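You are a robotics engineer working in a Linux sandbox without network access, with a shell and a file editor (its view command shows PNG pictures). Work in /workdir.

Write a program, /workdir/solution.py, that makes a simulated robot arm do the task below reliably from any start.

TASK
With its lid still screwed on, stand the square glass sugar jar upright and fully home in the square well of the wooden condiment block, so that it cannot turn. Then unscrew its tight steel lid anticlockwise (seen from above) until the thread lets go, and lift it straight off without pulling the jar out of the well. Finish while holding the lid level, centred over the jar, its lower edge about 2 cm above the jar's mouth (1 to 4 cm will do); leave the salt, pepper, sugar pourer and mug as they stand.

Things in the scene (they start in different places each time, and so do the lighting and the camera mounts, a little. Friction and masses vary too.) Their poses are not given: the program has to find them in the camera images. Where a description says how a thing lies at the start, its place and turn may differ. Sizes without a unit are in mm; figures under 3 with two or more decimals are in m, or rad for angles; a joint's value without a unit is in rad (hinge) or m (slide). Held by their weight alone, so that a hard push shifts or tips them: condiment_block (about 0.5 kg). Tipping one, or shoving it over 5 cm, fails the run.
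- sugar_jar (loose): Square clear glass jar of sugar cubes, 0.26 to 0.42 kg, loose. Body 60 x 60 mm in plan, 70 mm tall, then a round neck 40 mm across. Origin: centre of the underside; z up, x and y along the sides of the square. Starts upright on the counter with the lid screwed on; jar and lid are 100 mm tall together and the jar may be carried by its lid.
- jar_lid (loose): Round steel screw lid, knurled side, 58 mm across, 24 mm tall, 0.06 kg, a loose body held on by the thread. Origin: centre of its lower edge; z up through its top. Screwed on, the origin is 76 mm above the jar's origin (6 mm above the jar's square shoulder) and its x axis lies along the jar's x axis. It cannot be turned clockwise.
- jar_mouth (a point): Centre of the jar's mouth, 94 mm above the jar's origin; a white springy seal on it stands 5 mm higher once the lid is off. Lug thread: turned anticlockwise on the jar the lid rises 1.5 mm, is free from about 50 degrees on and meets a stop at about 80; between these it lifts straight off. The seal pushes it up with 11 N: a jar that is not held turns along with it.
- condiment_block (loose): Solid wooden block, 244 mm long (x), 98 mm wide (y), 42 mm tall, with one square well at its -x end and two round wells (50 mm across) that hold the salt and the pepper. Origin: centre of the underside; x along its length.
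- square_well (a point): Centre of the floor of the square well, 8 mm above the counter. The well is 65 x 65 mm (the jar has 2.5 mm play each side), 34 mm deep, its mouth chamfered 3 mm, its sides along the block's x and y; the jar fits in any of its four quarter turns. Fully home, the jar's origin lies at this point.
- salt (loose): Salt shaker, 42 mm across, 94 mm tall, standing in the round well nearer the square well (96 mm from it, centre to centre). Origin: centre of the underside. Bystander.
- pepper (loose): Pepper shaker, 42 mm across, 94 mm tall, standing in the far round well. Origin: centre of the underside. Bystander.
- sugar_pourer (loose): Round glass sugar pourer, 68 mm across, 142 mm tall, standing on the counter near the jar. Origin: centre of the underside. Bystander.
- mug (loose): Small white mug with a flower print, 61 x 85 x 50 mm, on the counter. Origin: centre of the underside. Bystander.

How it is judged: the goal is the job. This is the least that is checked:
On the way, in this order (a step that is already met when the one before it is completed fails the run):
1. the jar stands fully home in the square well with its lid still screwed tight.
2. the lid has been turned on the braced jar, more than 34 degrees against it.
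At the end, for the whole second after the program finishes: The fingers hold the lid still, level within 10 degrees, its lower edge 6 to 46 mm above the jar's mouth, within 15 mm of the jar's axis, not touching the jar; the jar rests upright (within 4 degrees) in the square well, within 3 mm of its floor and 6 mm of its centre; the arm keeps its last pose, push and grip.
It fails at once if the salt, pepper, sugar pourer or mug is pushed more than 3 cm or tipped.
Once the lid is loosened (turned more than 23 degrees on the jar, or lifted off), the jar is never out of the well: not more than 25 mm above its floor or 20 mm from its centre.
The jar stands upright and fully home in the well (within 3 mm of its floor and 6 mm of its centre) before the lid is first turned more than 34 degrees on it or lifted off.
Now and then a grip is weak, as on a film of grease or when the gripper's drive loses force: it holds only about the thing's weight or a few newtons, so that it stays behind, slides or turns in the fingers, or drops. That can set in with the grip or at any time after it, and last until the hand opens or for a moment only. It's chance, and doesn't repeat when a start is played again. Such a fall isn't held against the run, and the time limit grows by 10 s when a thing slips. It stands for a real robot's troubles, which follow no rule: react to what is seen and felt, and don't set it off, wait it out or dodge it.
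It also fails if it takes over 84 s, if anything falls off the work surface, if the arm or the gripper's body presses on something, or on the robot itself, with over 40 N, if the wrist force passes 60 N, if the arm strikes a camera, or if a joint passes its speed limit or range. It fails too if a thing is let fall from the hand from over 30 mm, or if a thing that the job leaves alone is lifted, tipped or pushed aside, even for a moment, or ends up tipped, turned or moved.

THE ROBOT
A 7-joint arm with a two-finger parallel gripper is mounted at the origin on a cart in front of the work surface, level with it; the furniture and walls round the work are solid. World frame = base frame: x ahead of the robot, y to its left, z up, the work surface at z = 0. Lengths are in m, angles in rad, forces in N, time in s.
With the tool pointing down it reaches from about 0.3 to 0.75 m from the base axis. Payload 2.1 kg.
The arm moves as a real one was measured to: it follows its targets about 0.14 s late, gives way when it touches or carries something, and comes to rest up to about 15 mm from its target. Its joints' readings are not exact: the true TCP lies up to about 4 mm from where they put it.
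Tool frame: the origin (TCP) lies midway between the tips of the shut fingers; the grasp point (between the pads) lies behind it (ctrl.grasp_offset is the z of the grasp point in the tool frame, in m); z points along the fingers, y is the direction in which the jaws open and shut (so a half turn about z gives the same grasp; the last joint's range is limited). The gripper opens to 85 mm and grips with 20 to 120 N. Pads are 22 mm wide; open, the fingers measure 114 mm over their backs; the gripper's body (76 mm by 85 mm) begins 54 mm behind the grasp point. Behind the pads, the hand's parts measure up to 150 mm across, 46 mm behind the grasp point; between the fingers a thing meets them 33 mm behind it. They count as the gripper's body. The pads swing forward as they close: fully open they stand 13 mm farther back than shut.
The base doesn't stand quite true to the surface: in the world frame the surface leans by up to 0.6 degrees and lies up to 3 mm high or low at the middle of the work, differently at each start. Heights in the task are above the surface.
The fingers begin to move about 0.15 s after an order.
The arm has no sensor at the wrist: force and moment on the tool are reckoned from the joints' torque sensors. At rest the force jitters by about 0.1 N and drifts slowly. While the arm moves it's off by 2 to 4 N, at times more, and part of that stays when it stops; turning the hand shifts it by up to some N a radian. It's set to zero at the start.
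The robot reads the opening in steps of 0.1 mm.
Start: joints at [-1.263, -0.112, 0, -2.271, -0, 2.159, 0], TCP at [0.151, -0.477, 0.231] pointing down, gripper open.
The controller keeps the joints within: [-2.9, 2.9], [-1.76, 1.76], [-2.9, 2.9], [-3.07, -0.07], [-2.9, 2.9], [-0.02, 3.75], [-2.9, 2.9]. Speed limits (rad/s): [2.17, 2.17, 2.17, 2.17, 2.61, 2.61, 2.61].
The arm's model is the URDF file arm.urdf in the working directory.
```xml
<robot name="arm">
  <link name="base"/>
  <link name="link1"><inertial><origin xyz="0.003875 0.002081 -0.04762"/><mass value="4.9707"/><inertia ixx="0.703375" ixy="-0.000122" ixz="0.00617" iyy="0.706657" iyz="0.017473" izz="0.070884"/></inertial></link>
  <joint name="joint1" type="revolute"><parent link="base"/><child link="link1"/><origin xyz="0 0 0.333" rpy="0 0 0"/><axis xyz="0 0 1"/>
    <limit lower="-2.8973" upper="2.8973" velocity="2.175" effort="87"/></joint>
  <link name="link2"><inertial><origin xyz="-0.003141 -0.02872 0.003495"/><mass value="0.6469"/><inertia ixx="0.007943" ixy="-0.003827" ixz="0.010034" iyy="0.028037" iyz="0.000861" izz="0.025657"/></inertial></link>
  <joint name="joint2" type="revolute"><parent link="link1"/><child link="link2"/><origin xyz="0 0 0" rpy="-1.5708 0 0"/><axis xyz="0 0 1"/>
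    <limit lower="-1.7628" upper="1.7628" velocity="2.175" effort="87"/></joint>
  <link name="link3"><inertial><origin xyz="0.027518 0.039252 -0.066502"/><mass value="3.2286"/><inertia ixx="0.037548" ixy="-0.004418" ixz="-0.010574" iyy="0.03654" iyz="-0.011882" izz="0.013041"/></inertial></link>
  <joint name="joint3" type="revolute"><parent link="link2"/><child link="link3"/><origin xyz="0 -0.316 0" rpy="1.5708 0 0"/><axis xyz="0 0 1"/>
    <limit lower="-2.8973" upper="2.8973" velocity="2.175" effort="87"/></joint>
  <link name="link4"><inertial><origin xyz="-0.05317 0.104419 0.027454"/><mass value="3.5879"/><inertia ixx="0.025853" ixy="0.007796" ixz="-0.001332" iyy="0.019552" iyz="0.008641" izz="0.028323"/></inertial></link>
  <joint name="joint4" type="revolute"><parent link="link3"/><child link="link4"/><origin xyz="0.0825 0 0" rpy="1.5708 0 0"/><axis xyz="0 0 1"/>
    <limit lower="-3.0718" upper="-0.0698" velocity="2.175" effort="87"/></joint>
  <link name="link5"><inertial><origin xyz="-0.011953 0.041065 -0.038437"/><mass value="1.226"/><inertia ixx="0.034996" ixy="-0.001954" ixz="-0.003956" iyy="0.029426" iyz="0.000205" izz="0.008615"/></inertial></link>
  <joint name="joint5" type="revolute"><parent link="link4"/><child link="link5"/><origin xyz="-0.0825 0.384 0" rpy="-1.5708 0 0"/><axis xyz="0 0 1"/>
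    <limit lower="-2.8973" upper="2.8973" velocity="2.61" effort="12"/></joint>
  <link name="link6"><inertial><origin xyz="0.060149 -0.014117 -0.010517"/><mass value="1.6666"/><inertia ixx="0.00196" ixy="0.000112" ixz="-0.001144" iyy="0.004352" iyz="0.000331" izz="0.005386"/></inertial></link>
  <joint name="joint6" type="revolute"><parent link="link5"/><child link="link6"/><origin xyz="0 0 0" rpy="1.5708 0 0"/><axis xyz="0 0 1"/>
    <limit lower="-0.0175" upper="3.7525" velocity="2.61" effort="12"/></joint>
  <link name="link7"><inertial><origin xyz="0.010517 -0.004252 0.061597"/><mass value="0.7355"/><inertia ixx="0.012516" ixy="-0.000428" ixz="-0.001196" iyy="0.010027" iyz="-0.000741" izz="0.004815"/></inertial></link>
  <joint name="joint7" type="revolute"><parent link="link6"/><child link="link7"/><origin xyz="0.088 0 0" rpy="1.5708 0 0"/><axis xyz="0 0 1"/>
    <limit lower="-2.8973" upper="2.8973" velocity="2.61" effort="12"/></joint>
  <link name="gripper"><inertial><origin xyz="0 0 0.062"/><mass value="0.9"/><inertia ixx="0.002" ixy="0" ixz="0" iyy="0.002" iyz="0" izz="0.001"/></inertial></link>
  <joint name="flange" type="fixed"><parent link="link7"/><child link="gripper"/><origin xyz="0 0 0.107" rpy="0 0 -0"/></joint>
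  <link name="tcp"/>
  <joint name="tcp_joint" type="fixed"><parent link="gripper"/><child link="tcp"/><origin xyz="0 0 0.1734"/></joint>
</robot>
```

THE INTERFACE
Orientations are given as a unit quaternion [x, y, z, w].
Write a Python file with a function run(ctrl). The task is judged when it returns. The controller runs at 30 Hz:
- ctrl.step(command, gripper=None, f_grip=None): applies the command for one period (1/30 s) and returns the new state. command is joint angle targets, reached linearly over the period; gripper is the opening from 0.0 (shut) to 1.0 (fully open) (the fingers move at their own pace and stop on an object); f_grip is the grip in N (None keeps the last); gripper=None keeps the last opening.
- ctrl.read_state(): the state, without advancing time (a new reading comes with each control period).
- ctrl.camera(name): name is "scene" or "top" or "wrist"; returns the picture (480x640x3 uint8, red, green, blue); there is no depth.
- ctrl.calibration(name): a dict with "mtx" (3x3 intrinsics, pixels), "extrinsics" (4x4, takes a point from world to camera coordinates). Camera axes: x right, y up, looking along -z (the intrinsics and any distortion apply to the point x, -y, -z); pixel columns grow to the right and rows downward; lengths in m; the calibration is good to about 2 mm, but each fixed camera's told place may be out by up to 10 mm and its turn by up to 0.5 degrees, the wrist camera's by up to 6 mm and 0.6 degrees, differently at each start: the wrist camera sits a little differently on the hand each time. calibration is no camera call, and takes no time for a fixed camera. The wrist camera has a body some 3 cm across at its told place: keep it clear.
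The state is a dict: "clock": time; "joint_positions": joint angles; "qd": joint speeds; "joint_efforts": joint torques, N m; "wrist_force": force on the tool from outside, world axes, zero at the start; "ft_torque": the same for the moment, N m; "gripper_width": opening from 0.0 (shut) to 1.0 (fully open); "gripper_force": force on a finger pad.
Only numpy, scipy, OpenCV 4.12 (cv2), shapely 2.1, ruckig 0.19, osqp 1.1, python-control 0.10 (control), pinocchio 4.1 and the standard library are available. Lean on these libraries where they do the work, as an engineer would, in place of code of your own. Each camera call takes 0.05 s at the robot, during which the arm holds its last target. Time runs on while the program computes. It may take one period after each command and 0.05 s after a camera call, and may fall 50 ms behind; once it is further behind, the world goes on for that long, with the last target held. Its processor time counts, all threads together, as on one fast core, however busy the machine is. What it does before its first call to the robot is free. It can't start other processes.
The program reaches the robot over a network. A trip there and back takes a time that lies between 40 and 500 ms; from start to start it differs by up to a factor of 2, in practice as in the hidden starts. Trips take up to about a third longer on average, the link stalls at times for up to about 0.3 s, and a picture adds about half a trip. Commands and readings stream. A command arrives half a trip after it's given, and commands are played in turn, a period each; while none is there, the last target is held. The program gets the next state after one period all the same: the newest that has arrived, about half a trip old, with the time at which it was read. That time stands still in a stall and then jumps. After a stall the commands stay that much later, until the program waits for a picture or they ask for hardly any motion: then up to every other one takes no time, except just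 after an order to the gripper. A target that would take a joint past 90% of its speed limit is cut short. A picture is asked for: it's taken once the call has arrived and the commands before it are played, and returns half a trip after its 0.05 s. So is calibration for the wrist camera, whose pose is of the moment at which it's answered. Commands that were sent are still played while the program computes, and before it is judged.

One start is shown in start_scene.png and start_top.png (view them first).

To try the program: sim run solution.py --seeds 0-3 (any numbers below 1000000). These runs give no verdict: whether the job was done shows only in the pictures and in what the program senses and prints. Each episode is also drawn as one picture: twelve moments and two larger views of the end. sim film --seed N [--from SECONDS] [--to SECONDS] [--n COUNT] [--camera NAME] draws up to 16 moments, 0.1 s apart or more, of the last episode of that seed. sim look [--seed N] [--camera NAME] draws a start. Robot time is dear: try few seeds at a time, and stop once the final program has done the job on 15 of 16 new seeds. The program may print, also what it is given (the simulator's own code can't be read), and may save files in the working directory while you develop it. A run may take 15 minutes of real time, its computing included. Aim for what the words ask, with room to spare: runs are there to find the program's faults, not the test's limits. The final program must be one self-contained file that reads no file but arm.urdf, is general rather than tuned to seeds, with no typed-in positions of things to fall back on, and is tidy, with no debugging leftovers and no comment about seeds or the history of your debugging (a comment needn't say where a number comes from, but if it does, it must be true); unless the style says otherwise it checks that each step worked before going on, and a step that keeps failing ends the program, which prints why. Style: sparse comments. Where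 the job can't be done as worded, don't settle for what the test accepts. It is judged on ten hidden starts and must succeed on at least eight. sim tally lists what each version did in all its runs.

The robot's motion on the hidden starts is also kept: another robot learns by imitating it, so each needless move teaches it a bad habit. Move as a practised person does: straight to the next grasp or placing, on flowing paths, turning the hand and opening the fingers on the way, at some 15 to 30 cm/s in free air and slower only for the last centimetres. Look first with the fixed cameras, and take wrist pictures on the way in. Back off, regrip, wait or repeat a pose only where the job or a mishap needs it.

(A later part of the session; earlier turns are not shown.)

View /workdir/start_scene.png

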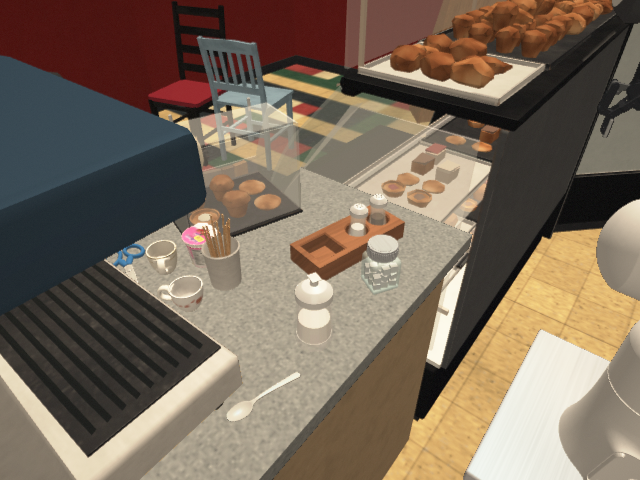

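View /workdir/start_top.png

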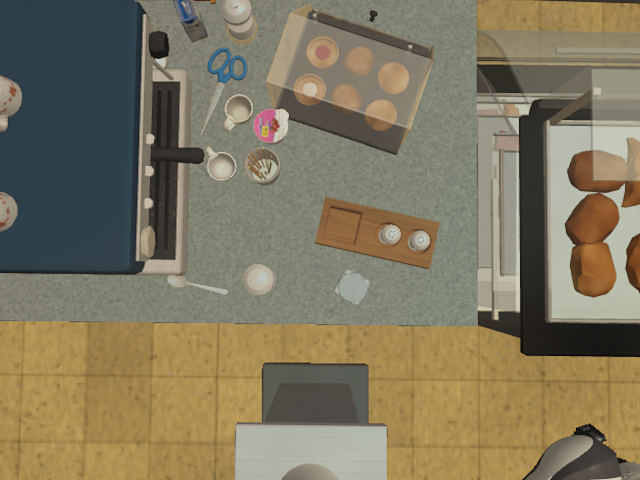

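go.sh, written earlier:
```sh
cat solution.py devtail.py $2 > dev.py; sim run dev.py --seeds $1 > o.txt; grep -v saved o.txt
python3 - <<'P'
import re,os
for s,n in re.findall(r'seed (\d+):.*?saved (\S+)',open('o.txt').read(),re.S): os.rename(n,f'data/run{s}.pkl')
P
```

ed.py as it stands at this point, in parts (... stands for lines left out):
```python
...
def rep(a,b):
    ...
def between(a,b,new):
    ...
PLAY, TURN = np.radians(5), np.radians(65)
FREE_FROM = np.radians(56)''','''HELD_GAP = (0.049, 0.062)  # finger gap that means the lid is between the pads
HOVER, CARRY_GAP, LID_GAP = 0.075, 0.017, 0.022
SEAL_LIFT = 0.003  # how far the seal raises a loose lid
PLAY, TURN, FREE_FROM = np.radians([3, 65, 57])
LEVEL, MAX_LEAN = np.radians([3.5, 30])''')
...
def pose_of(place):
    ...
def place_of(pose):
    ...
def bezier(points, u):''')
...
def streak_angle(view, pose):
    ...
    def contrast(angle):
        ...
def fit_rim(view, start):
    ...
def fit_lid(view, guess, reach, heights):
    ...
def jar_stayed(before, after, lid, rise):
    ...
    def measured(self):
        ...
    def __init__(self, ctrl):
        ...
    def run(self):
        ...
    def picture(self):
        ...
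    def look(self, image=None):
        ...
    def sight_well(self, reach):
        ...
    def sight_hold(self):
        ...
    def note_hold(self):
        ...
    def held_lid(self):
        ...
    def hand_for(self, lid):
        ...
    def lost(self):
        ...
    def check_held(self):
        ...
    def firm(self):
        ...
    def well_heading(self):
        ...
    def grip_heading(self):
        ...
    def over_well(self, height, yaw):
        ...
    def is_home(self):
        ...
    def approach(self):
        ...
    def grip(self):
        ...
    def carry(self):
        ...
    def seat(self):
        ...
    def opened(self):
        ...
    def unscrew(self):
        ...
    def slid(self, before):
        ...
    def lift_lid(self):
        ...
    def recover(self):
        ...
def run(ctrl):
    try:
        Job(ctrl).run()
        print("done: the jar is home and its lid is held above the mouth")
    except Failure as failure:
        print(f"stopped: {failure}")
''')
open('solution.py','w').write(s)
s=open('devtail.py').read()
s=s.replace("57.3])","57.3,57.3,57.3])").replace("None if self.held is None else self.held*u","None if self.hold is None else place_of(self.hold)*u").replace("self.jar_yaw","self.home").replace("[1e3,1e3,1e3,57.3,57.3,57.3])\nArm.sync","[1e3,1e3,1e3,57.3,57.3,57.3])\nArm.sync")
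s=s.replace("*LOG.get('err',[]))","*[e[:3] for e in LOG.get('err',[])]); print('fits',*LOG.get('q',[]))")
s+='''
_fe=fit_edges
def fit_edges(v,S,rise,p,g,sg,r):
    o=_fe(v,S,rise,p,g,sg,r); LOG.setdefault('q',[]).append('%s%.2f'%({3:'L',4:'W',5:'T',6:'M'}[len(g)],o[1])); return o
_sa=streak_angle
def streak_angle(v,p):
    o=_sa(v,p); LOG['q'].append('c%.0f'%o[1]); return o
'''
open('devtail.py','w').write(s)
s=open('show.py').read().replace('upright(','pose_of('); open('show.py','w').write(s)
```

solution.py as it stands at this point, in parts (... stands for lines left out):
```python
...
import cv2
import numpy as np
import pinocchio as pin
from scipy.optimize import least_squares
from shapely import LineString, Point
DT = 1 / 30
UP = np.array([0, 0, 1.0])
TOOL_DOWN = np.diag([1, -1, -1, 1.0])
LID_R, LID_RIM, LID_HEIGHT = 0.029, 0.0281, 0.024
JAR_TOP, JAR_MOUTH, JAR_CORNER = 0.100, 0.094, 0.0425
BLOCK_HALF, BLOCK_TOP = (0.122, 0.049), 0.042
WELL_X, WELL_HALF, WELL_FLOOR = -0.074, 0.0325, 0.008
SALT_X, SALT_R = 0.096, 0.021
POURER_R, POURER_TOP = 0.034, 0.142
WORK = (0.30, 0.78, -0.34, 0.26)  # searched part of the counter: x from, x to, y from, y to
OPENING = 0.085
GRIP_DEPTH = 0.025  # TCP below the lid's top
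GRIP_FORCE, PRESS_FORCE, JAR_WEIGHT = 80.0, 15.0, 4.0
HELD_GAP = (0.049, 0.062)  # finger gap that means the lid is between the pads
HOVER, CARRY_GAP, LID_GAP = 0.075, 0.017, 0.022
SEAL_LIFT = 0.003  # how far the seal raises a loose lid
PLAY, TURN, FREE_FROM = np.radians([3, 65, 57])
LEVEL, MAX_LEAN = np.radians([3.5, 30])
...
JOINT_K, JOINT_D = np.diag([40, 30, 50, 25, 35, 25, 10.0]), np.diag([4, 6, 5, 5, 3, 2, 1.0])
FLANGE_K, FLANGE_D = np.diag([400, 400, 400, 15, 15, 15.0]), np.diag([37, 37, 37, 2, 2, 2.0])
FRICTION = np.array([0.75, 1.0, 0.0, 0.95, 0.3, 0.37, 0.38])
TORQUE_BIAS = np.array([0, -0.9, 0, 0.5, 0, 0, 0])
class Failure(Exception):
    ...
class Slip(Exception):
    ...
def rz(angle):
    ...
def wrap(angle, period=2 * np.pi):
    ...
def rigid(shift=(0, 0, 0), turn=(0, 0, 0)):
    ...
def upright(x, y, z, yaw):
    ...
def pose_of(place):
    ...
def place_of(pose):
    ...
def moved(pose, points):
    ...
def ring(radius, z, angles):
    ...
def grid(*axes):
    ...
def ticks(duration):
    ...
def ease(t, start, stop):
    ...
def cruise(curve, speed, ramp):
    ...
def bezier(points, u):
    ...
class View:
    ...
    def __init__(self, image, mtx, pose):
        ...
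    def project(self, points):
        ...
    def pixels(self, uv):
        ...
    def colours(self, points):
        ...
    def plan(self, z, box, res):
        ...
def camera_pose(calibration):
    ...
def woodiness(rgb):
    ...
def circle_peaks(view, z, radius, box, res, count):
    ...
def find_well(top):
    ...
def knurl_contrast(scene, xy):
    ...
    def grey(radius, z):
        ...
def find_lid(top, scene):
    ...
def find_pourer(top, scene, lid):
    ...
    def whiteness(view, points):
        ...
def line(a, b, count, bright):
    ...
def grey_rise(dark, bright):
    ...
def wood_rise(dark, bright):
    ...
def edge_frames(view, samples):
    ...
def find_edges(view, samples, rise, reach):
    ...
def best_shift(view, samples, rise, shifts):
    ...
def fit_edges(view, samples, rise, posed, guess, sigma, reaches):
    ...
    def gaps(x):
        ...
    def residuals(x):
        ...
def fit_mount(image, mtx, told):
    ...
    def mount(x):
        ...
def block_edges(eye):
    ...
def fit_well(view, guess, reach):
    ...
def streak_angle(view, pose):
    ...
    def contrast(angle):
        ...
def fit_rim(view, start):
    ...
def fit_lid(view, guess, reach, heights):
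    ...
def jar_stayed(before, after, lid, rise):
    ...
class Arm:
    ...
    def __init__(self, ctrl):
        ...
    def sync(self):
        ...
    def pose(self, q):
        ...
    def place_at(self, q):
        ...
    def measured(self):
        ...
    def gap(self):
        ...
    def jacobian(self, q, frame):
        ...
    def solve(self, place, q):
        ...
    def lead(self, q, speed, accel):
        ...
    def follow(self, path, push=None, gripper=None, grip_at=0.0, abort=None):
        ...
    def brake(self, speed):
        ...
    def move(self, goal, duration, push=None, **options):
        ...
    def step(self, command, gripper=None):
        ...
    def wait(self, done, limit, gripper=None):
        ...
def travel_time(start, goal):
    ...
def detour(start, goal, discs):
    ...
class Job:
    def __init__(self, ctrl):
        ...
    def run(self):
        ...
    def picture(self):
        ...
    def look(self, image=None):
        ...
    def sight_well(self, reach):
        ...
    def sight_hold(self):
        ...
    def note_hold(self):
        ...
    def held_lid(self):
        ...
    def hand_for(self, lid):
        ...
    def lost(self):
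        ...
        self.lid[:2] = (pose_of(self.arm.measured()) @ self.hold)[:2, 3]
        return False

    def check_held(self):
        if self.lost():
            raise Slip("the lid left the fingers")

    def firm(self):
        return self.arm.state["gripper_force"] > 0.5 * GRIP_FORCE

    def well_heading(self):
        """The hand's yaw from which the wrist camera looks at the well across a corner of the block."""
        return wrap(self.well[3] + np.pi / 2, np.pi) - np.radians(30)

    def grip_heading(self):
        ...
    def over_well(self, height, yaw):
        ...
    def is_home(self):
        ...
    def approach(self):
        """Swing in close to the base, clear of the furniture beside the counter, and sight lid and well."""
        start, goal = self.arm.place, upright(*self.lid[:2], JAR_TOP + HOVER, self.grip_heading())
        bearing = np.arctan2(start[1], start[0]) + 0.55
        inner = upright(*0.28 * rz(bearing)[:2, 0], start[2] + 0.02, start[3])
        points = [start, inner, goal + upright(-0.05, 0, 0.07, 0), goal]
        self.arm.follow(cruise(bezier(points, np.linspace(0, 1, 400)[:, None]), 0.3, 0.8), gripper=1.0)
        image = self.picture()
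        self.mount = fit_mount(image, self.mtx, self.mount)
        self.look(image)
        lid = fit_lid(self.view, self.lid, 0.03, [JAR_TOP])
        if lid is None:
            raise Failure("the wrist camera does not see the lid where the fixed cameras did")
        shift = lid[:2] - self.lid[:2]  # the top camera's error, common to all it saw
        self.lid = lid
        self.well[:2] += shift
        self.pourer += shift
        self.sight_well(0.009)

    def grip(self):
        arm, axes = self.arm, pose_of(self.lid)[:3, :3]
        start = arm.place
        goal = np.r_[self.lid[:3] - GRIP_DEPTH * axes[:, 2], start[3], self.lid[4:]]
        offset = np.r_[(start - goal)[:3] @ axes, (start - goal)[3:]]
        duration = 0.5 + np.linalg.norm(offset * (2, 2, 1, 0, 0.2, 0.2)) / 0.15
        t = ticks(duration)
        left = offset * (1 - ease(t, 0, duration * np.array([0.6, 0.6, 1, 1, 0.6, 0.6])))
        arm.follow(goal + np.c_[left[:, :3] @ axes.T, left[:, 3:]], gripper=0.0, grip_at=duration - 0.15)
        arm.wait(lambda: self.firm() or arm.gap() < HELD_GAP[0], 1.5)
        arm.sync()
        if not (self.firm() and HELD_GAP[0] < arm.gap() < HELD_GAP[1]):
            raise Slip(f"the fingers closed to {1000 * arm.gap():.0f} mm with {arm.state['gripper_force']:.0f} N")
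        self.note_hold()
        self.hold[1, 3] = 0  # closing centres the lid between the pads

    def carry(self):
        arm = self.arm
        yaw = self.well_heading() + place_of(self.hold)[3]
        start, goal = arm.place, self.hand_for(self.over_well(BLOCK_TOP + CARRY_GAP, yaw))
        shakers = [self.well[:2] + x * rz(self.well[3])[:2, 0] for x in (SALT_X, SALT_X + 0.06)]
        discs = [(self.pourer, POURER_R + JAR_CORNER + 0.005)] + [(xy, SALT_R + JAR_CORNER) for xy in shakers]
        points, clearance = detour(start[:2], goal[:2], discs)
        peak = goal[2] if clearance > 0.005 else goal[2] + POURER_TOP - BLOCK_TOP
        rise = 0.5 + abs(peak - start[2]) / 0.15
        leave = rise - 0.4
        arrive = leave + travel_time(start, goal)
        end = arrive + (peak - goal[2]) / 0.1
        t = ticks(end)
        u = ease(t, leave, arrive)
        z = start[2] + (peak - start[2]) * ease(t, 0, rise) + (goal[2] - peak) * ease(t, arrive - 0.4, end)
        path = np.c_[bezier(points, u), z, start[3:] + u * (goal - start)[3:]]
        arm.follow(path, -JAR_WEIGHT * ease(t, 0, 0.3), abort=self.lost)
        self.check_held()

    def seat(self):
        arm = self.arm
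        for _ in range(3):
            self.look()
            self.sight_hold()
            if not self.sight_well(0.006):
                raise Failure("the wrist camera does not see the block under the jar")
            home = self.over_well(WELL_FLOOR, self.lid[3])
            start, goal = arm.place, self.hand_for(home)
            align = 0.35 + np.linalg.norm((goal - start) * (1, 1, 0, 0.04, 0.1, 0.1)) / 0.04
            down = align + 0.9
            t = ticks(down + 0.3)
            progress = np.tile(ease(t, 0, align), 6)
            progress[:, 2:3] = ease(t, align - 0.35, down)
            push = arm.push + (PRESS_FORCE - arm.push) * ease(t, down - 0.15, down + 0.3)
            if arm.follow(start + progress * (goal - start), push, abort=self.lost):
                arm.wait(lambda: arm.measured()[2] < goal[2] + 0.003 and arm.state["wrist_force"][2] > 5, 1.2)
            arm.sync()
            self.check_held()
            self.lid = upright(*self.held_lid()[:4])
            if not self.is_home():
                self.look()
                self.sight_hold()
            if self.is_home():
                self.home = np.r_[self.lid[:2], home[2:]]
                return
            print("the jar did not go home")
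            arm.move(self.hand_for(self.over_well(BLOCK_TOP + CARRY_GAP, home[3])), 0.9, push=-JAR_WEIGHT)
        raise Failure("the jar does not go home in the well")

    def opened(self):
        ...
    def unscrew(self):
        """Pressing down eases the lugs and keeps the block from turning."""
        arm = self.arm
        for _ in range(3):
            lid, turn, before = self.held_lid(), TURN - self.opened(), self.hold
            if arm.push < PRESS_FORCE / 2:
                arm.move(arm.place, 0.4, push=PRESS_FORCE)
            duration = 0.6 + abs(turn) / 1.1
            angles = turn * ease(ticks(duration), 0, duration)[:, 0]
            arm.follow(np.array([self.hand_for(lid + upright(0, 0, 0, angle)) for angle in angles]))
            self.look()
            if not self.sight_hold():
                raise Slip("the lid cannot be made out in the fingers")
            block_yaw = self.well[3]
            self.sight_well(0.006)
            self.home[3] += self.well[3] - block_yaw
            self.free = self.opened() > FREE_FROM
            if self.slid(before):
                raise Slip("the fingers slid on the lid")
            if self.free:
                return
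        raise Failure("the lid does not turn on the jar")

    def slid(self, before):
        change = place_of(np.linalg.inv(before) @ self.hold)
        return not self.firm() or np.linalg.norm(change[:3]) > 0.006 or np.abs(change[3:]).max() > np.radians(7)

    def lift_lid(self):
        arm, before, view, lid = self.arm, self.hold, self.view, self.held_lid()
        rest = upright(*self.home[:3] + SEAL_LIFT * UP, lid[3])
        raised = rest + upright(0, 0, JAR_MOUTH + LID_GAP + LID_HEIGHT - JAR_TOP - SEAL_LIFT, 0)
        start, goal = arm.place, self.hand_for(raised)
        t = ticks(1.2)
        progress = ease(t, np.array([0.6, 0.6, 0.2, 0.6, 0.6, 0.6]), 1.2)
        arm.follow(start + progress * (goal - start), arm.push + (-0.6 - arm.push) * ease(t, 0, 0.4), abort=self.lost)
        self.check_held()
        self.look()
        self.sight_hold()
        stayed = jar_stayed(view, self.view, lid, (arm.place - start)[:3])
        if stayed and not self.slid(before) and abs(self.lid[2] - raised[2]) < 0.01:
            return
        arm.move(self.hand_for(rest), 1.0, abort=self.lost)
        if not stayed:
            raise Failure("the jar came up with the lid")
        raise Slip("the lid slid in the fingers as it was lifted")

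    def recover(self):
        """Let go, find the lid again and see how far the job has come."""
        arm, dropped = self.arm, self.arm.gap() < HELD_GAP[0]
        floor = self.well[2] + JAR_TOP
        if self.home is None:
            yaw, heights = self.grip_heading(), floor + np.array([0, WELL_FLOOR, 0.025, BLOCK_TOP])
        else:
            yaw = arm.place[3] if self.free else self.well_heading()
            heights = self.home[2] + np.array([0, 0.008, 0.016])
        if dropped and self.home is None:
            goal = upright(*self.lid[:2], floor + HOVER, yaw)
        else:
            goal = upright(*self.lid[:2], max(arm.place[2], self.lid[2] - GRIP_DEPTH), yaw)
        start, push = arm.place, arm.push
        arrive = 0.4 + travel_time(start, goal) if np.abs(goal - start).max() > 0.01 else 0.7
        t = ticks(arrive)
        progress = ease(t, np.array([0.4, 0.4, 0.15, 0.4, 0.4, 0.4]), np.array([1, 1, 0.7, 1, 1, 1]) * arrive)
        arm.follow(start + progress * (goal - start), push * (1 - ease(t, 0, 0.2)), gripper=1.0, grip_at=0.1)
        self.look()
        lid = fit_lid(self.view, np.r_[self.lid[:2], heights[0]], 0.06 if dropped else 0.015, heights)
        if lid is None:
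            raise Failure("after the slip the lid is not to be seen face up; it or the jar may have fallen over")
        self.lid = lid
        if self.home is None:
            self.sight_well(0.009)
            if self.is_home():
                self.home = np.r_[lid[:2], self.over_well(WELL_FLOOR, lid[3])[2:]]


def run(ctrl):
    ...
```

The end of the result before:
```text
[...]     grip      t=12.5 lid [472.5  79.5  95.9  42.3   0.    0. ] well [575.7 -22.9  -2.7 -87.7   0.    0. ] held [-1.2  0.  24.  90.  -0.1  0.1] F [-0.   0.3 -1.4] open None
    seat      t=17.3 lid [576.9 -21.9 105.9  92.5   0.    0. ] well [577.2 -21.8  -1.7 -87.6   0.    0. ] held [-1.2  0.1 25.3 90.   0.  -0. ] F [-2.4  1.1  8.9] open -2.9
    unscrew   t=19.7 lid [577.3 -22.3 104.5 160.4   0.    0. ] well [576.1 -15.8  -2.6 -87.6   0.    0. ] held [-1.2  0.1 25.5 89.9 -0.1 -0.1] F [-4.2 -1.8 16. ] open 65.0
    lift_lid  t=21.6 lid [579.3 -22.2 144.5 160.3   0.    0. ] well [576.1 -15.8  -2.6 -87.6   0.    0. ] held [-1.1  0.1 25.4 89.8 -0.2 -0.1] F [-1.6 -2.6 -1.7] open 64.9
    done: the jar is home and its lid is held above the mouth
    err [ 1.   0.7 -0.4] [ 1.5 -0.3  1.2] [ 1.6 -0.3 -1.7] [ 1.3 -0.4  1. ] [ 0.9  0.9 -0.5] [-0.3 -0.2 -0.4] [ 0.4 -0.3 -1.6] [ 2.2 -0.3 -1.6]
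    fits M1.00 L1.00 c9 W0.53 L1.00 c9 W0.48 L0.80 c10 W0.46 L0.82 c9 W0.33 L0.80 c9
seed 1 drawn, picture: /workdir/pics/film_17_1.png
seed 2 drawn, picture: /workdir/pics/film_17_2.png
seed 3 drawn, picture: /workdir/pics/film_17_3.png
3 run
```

```bash
cd /workdir; python3 show.py 1; cp pics/a.png pics/c.png; python3 show.py 3
```

View /workdir/pics/c.png

View /workdir/pics/a.png

View /workdir/pics/b.png

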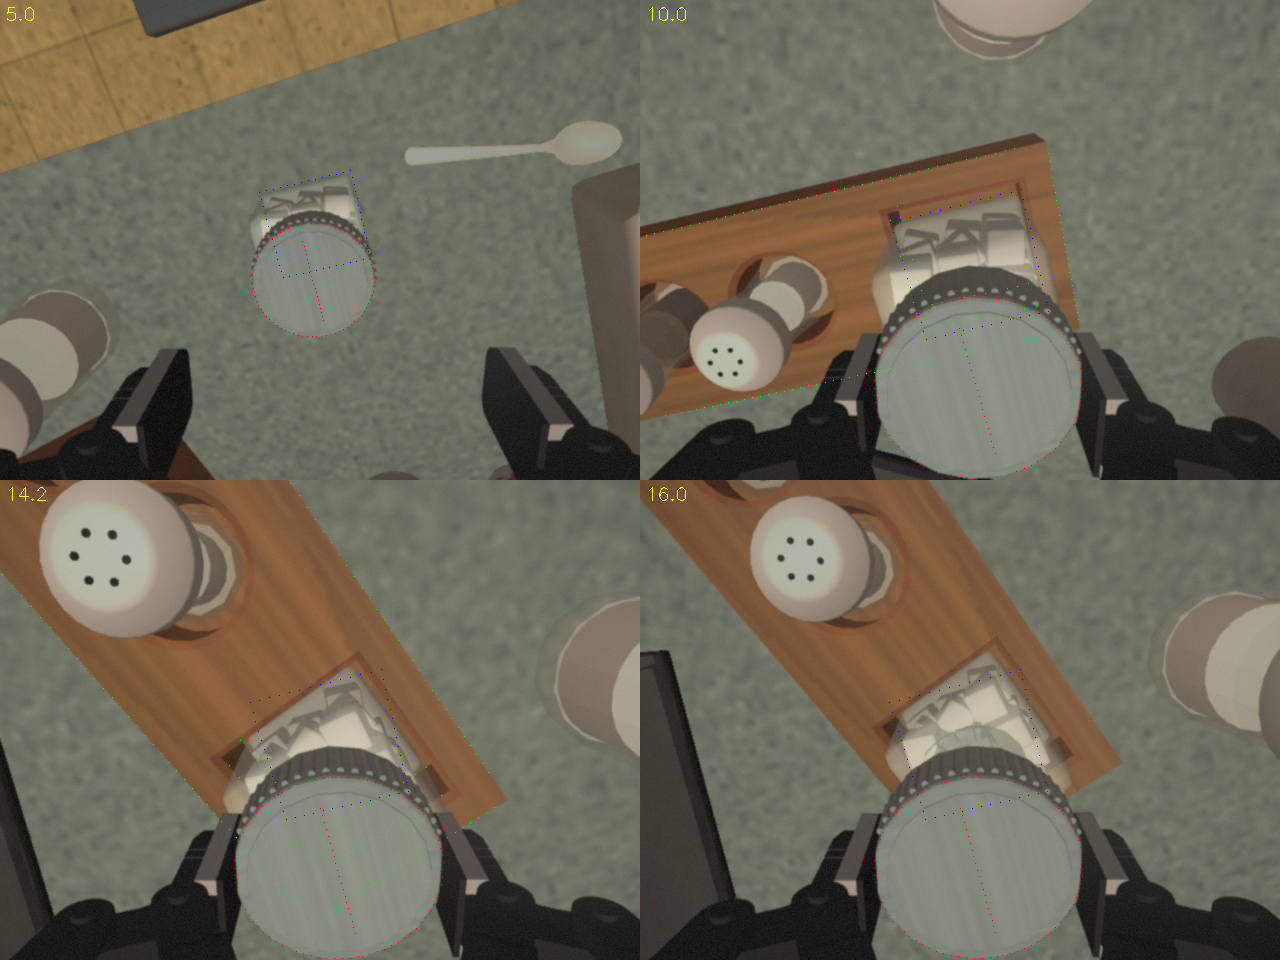

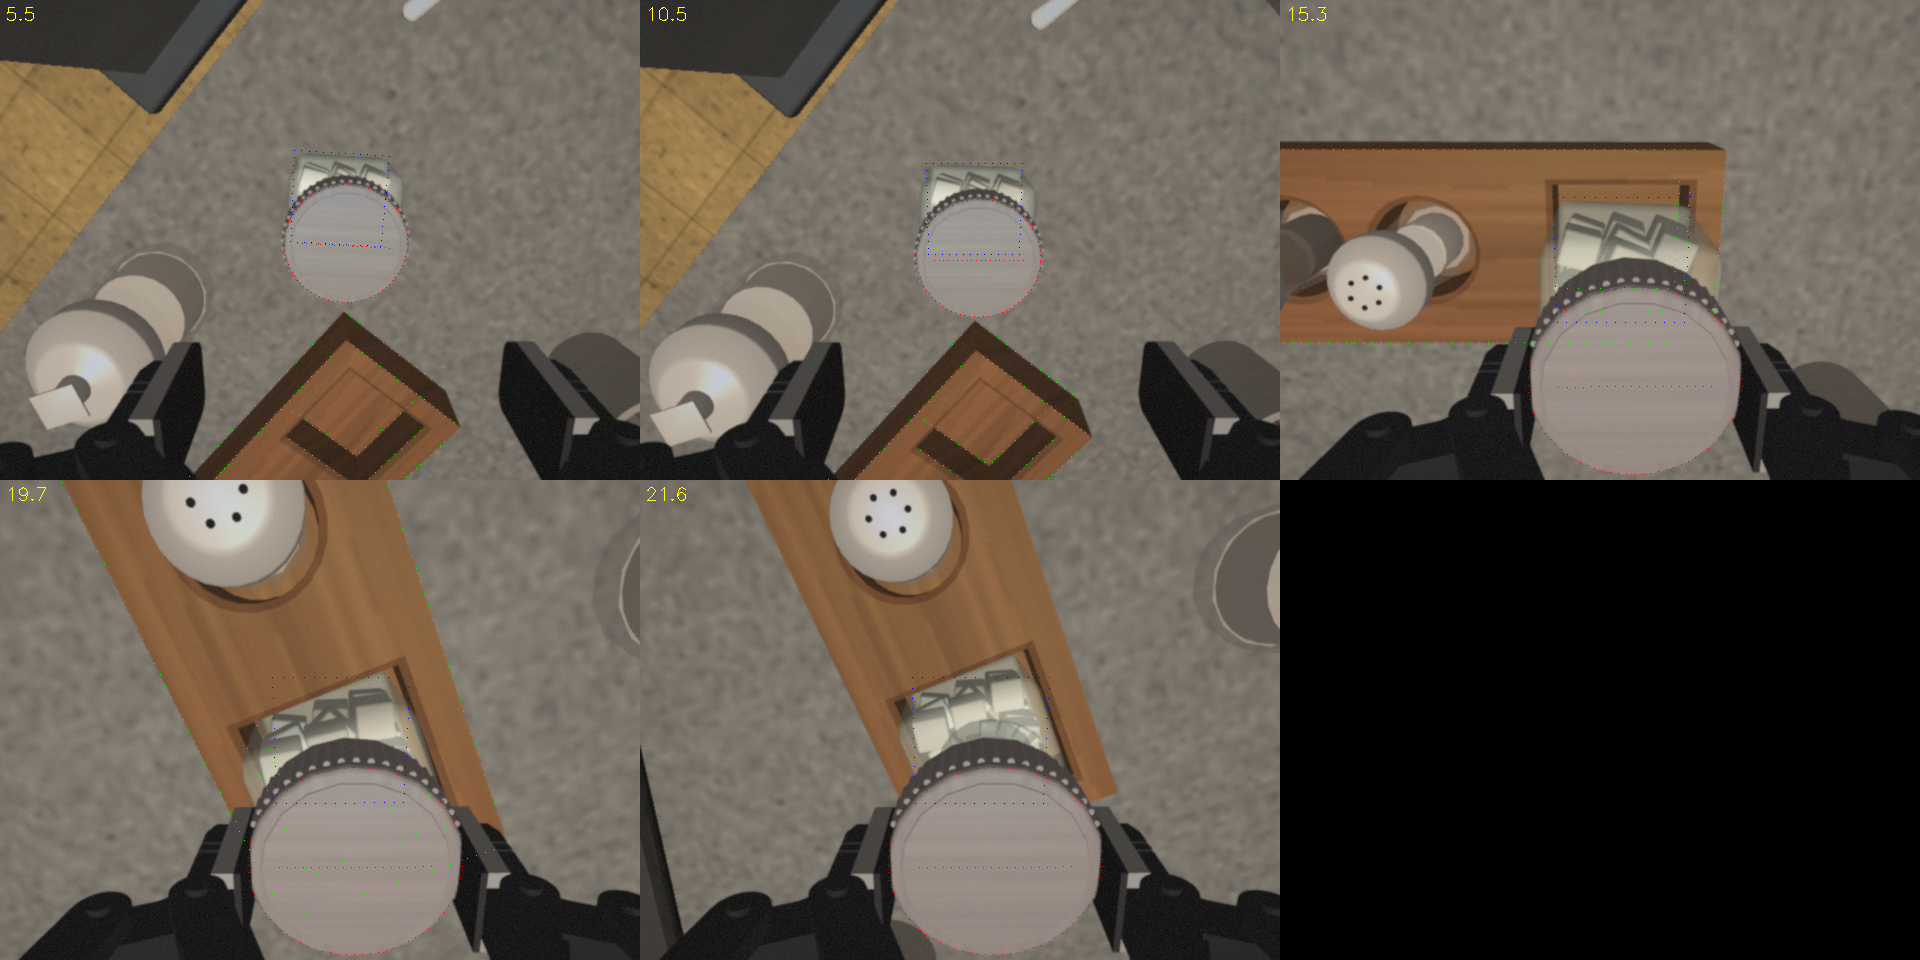

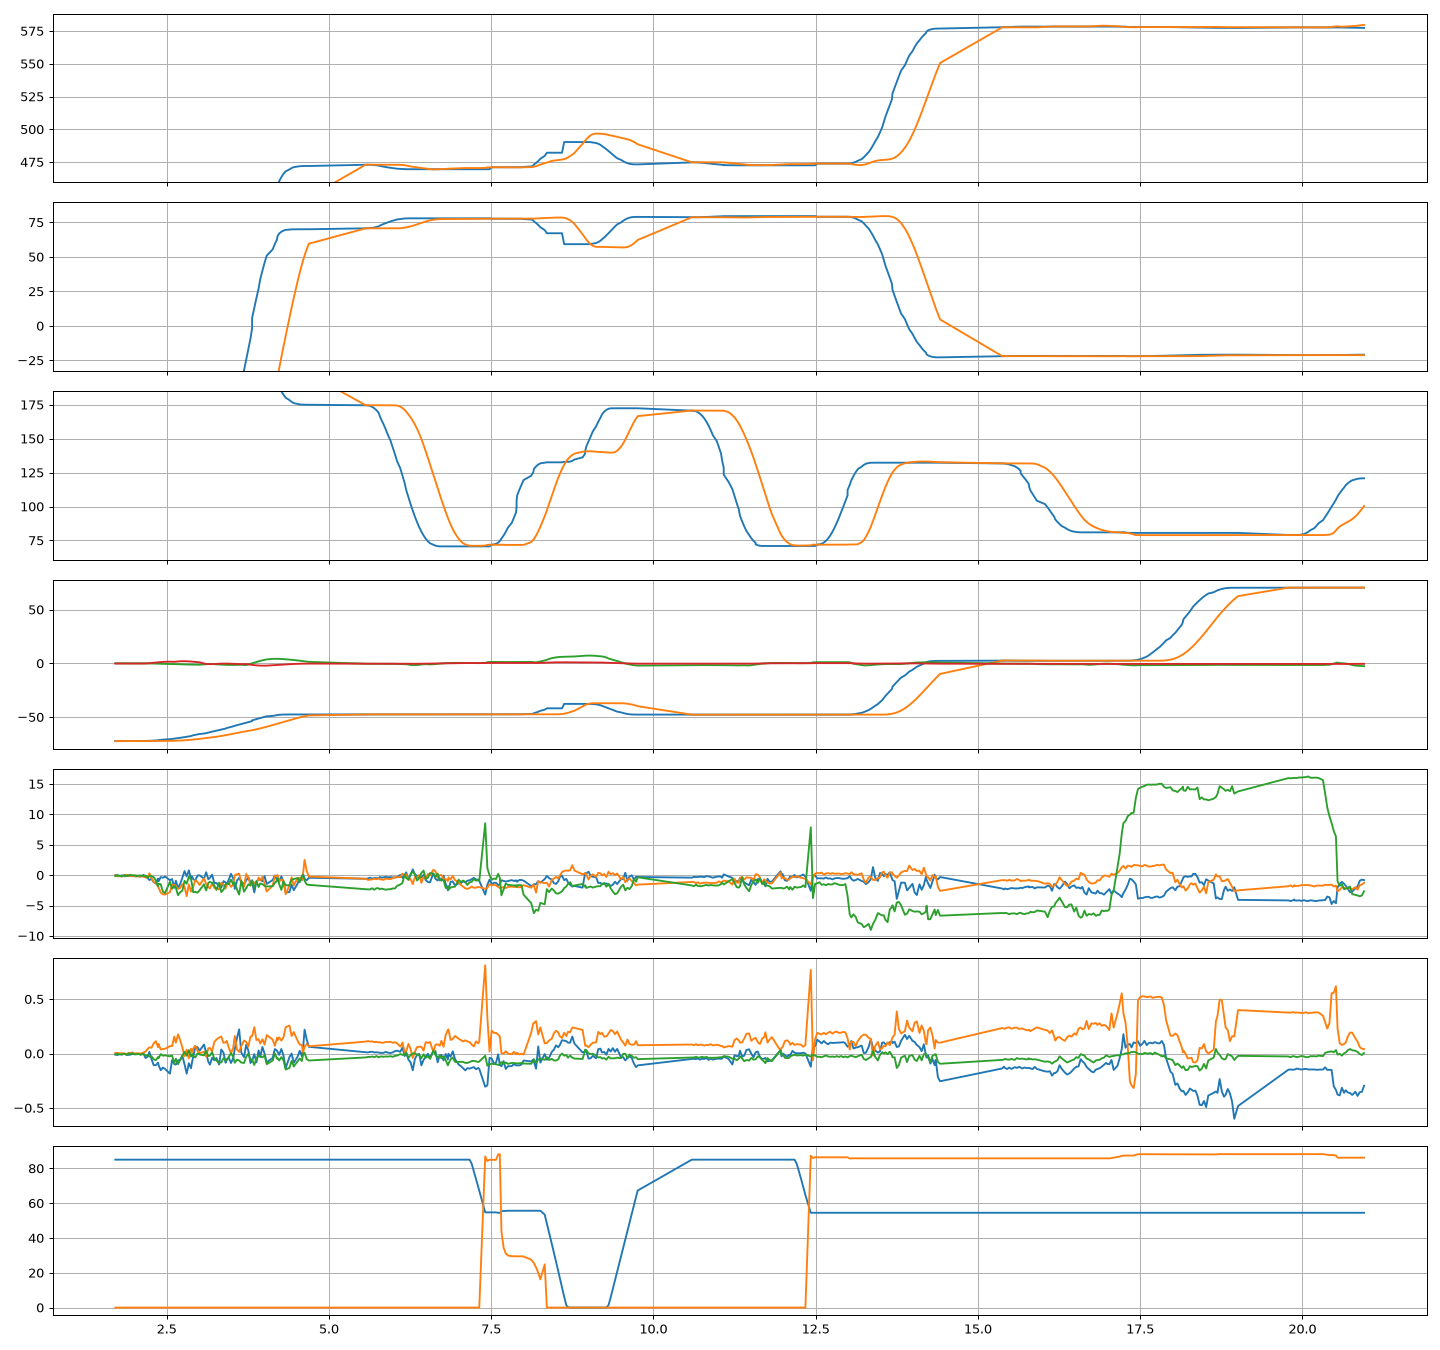

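```bash
cd /workdir; cat > ed.py <<'E'
s=open('solution.py').read()
def rep(a,b):
    global s
    assert s.count(a)==1,(s.count(a),a); s=s.replace(a,b)
def between(a,b,new):
    global s
    i=s.index(a); j=s.index(b,i) if b else len(s); s=s[:i]+new+s[j:]
rep('''        shift = lid[:2] - self.lid[:2]  # the top camera's error, common to all it saw
        self.lid = lid
        self.well[:2] += shift
        self.pourer += shift
''','''        shift = lid[:3] - self.lid[:3]  # the errors of top camera and counter height, common to all things
        self.lid = lid
        self.well[:3] += shift
        self.pourer += shift[:2]
''')
rep('''            if not self.sight_well(0.006):''','''            if not self.sight_well(0.009):''')
rep('''            block_yaw = self.well[3]
            self.sight_well(0.006)
            self.home[3] += self.well[3] - block_yaw
''','''            block = fit_well(self.view, self.well, 0.006)
            if block is not None:  # the block's end may be hidden here, so only its yaw is taken
                self.home[3] += block[3] - self.well[3]
                self.well[3] = block[3]
''')
rep('''    def firm(self):
        return self.arm.state["gripper_force"] > 0.5 * GRIP_FORCE
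''','''    def weak(self):
        return self.arm.state["gripper_force"] < 0.6 * GRIP_FORCE
''')
rep("lambda: self.firm() or arm.gap() < HELD_GAP[0], 1.5","lambda: not self.weak() or arm.gap() < HELD_GAP[0], 1.5")
rep("if not (self.firm() and HELD_GAP[0] < arm.gap() < HELD_GAP[1]):","if self.weak() or not HELD_GAP[0] < arm.gap() < HELD_GAP[1]:")
rep("return not self.firm() or np","return self.weak() or np")
rep('''        arm.follow(path, -JAR_WEIGHT * ease(t, 0, 0.3), abort=self.lost)
        self.check_held()
''','''
        def give_up():
            return self.lost() or self.weak() and np.hypot(*(arm.place - start)[:2]) < 0.004

        if not arm.follow(path, -JAR_WEIGHT * ease(t, 0, 0.3), abort=give_up):
            self.check_held()
            self.set_down(start)
            raise Slip("the grip weakened as the jar was lifted")

    def set_down(self, hand):
        self.arm.move(hand, travel_time(self.arm.place, hand), push=0.0, abort=self.lost)
        self.lid = self.held_lid()
''')
rep('''            lid, turn, before = self.held_lid(), TURN - self.opened(), self.hold
''','''            if self.weak():
                raise Slip("the grip is too weak to turn the lid")
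            lid, turn, before = self.held_lid(), TURN - self.opened(), self.hold
''')
rep("for angle in angles]))","for angle in angles]), abort=self.weak)")
between("        stayed = jar_stayed","    def recover",'''        rise = (arm.place - start)[:3]
        stayed = rise[2] < 0.015 or jar_stayed(view, self.view, lid, rise)
        if stayed and not self.slid(before) and abs(self.lid[2] - raised[2]) < 0.01:
            return
        self.set_down(self.hand_for(rest))
        if not stayed:
            raise Failure("the jar came up with the lid")
        raise Slip("the grip weakened as the lid was lifted")

''')
between("        if dropped and self.home is None:","        start, push =",'''        lowest = self.lid[2] - GRIP_DEPTH
        if dropped and self.home is None:
            x, y, _ = moved(np.linalg.inv(pose_of(self.well)), self.lid[:3]) + (WELL_X, 0, 0)
            over_block = abs(x) < BLOCK_HALF[0] + JAR_CORNER and abs(y) < BLOCK_HALF[1] + JAR_CORNER
            lowest = floor + 0.03 + BLOCK_TOP * over_block
        goal = upright(*self.lid[:2], max(arm.place[2], lowest), yaw)
''')
open('solution.py','w').write(s)
open('devtail.py','a').write('''
_js=jar_stayed
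def jar_stayed(before, after, lid, rise):
    facing = np.arctan2(*(before.eye - lid[:3])[1::-1]) + np.linspace(-0.7, 0.7, 40)
    points = np.vstack([lid[:3] + ring(0.026, -depth, facing) for depth in np.linspace(0.04, 0.06, 10)])
    old, same, higher = (view.colours(points + shift).mean(1) for view, shift in ((before, 0), (after, 0), (after, rise)))
    LOG['q'].append('same%.2f/high%.2f'%(np.corrcoef(old,same)[0,1],np.corrcoef(old,higher)[0,1])); return _js(before,after,lid,rise)
''')
E
python3 ed.py
cat > inj.py <<'E'
# development only: loosen the fingers for a while in the named step, once each
PLAN=__PLAN__
CUR=dict(name=None,n=0)
def _mark(name):
    f=getattr(Job,name)
    def g(self):
        CUR.update(name=name,n=0)
        try: return f(self)
        finally:
            if name in PLAN and CUR['n']>PLAN[name][0]: del PLAN[name]
            CUR['name']=None
    setattr(Job,name,g)
for n in ('carry','seat','unscrew','lift_lid'): _mark(n)
def INJECT(arm,g):
    CUR['n']+=1
    if CUR['name'] in PLAN:
        a,b=PLAN[CUR['name']]
        if CUR['n']==a: return 0.71
        if CUR['n']==b: return 0.0
    return g
E
sed 's/__PLAN__/dict(seat=(1,14),unscrew=(18,30),lift_lid=(26,35))/' inj.py > i1.py; bash go.sh 4 i1.py; python3 show.py 4
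```

View /workdir/pics/a.png

View /workdir/pics/b.png

```text
seed 4: ran (14.28 s, 0.26 s of it while the program computed)
  peaks (forces smoothed over 0.04 s; joint_speed as a share of its limit): {'wrist_N': 8.25, 'joint_speed': 0.45}
  printed:
    approach  t=4.9 lid [454.8 117.  103.4 169.7   0.    0. ] well [ 643.1  -77.2    3.4 -102.4    0.     0. ] held None F [ 2.3 -0.1  0. ] open None
    grip      t=6.7 lid [454.8 117.  103.4 169.7   0.    0. ] well [ 643.1  -77.2    3.4 -102.4    0.     0. ] held [   0.5    0.    23.2 -148.2   -0.2    0.1] F [ 3.3 -1.6  2.9] open None
    seat      t=11.0 lid [650.4 -75.8 163.1 167.7   0.    0. ] well [ 648.   -75.8    3.6 -102.8    0.     0. ] held [   1.1   -0.    23.3 -148.3   -0.     0.2] F [2.8 1.7 0.5] open None
    gripping again: the lid left the fingers
    recover   t=12.7 lid [650.4 -75.8 163.1 167.7   0.    0. ] well [ 648.   -75.8    3.6 -102.8    0.     0. ] held [   1.1   -0.    23.3 -148.3   -0.     0.2] F [ 3.4  1.5 -0.6] open None
    stopped: after the slip the lid is not to be seen face up; it or the jar may have fallen over
    err [1.3 0.3 1.5] [1.3 2.  1.8] [1.  1.3 0.6] [ 2.7 -0.  24.4] [ 0.7  0.6 -0.8]
    fits M1.00 L1.00 c6 W0.00 L0.93 c7 W0.24 L0.34 T0.39 L0.28 T0.38 L0.22 T0.24 L0.19 T0.25 L0.25 T0.29
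seed 4 drawn, picture: /workdir/pics/film_18_4.png
1 run
```

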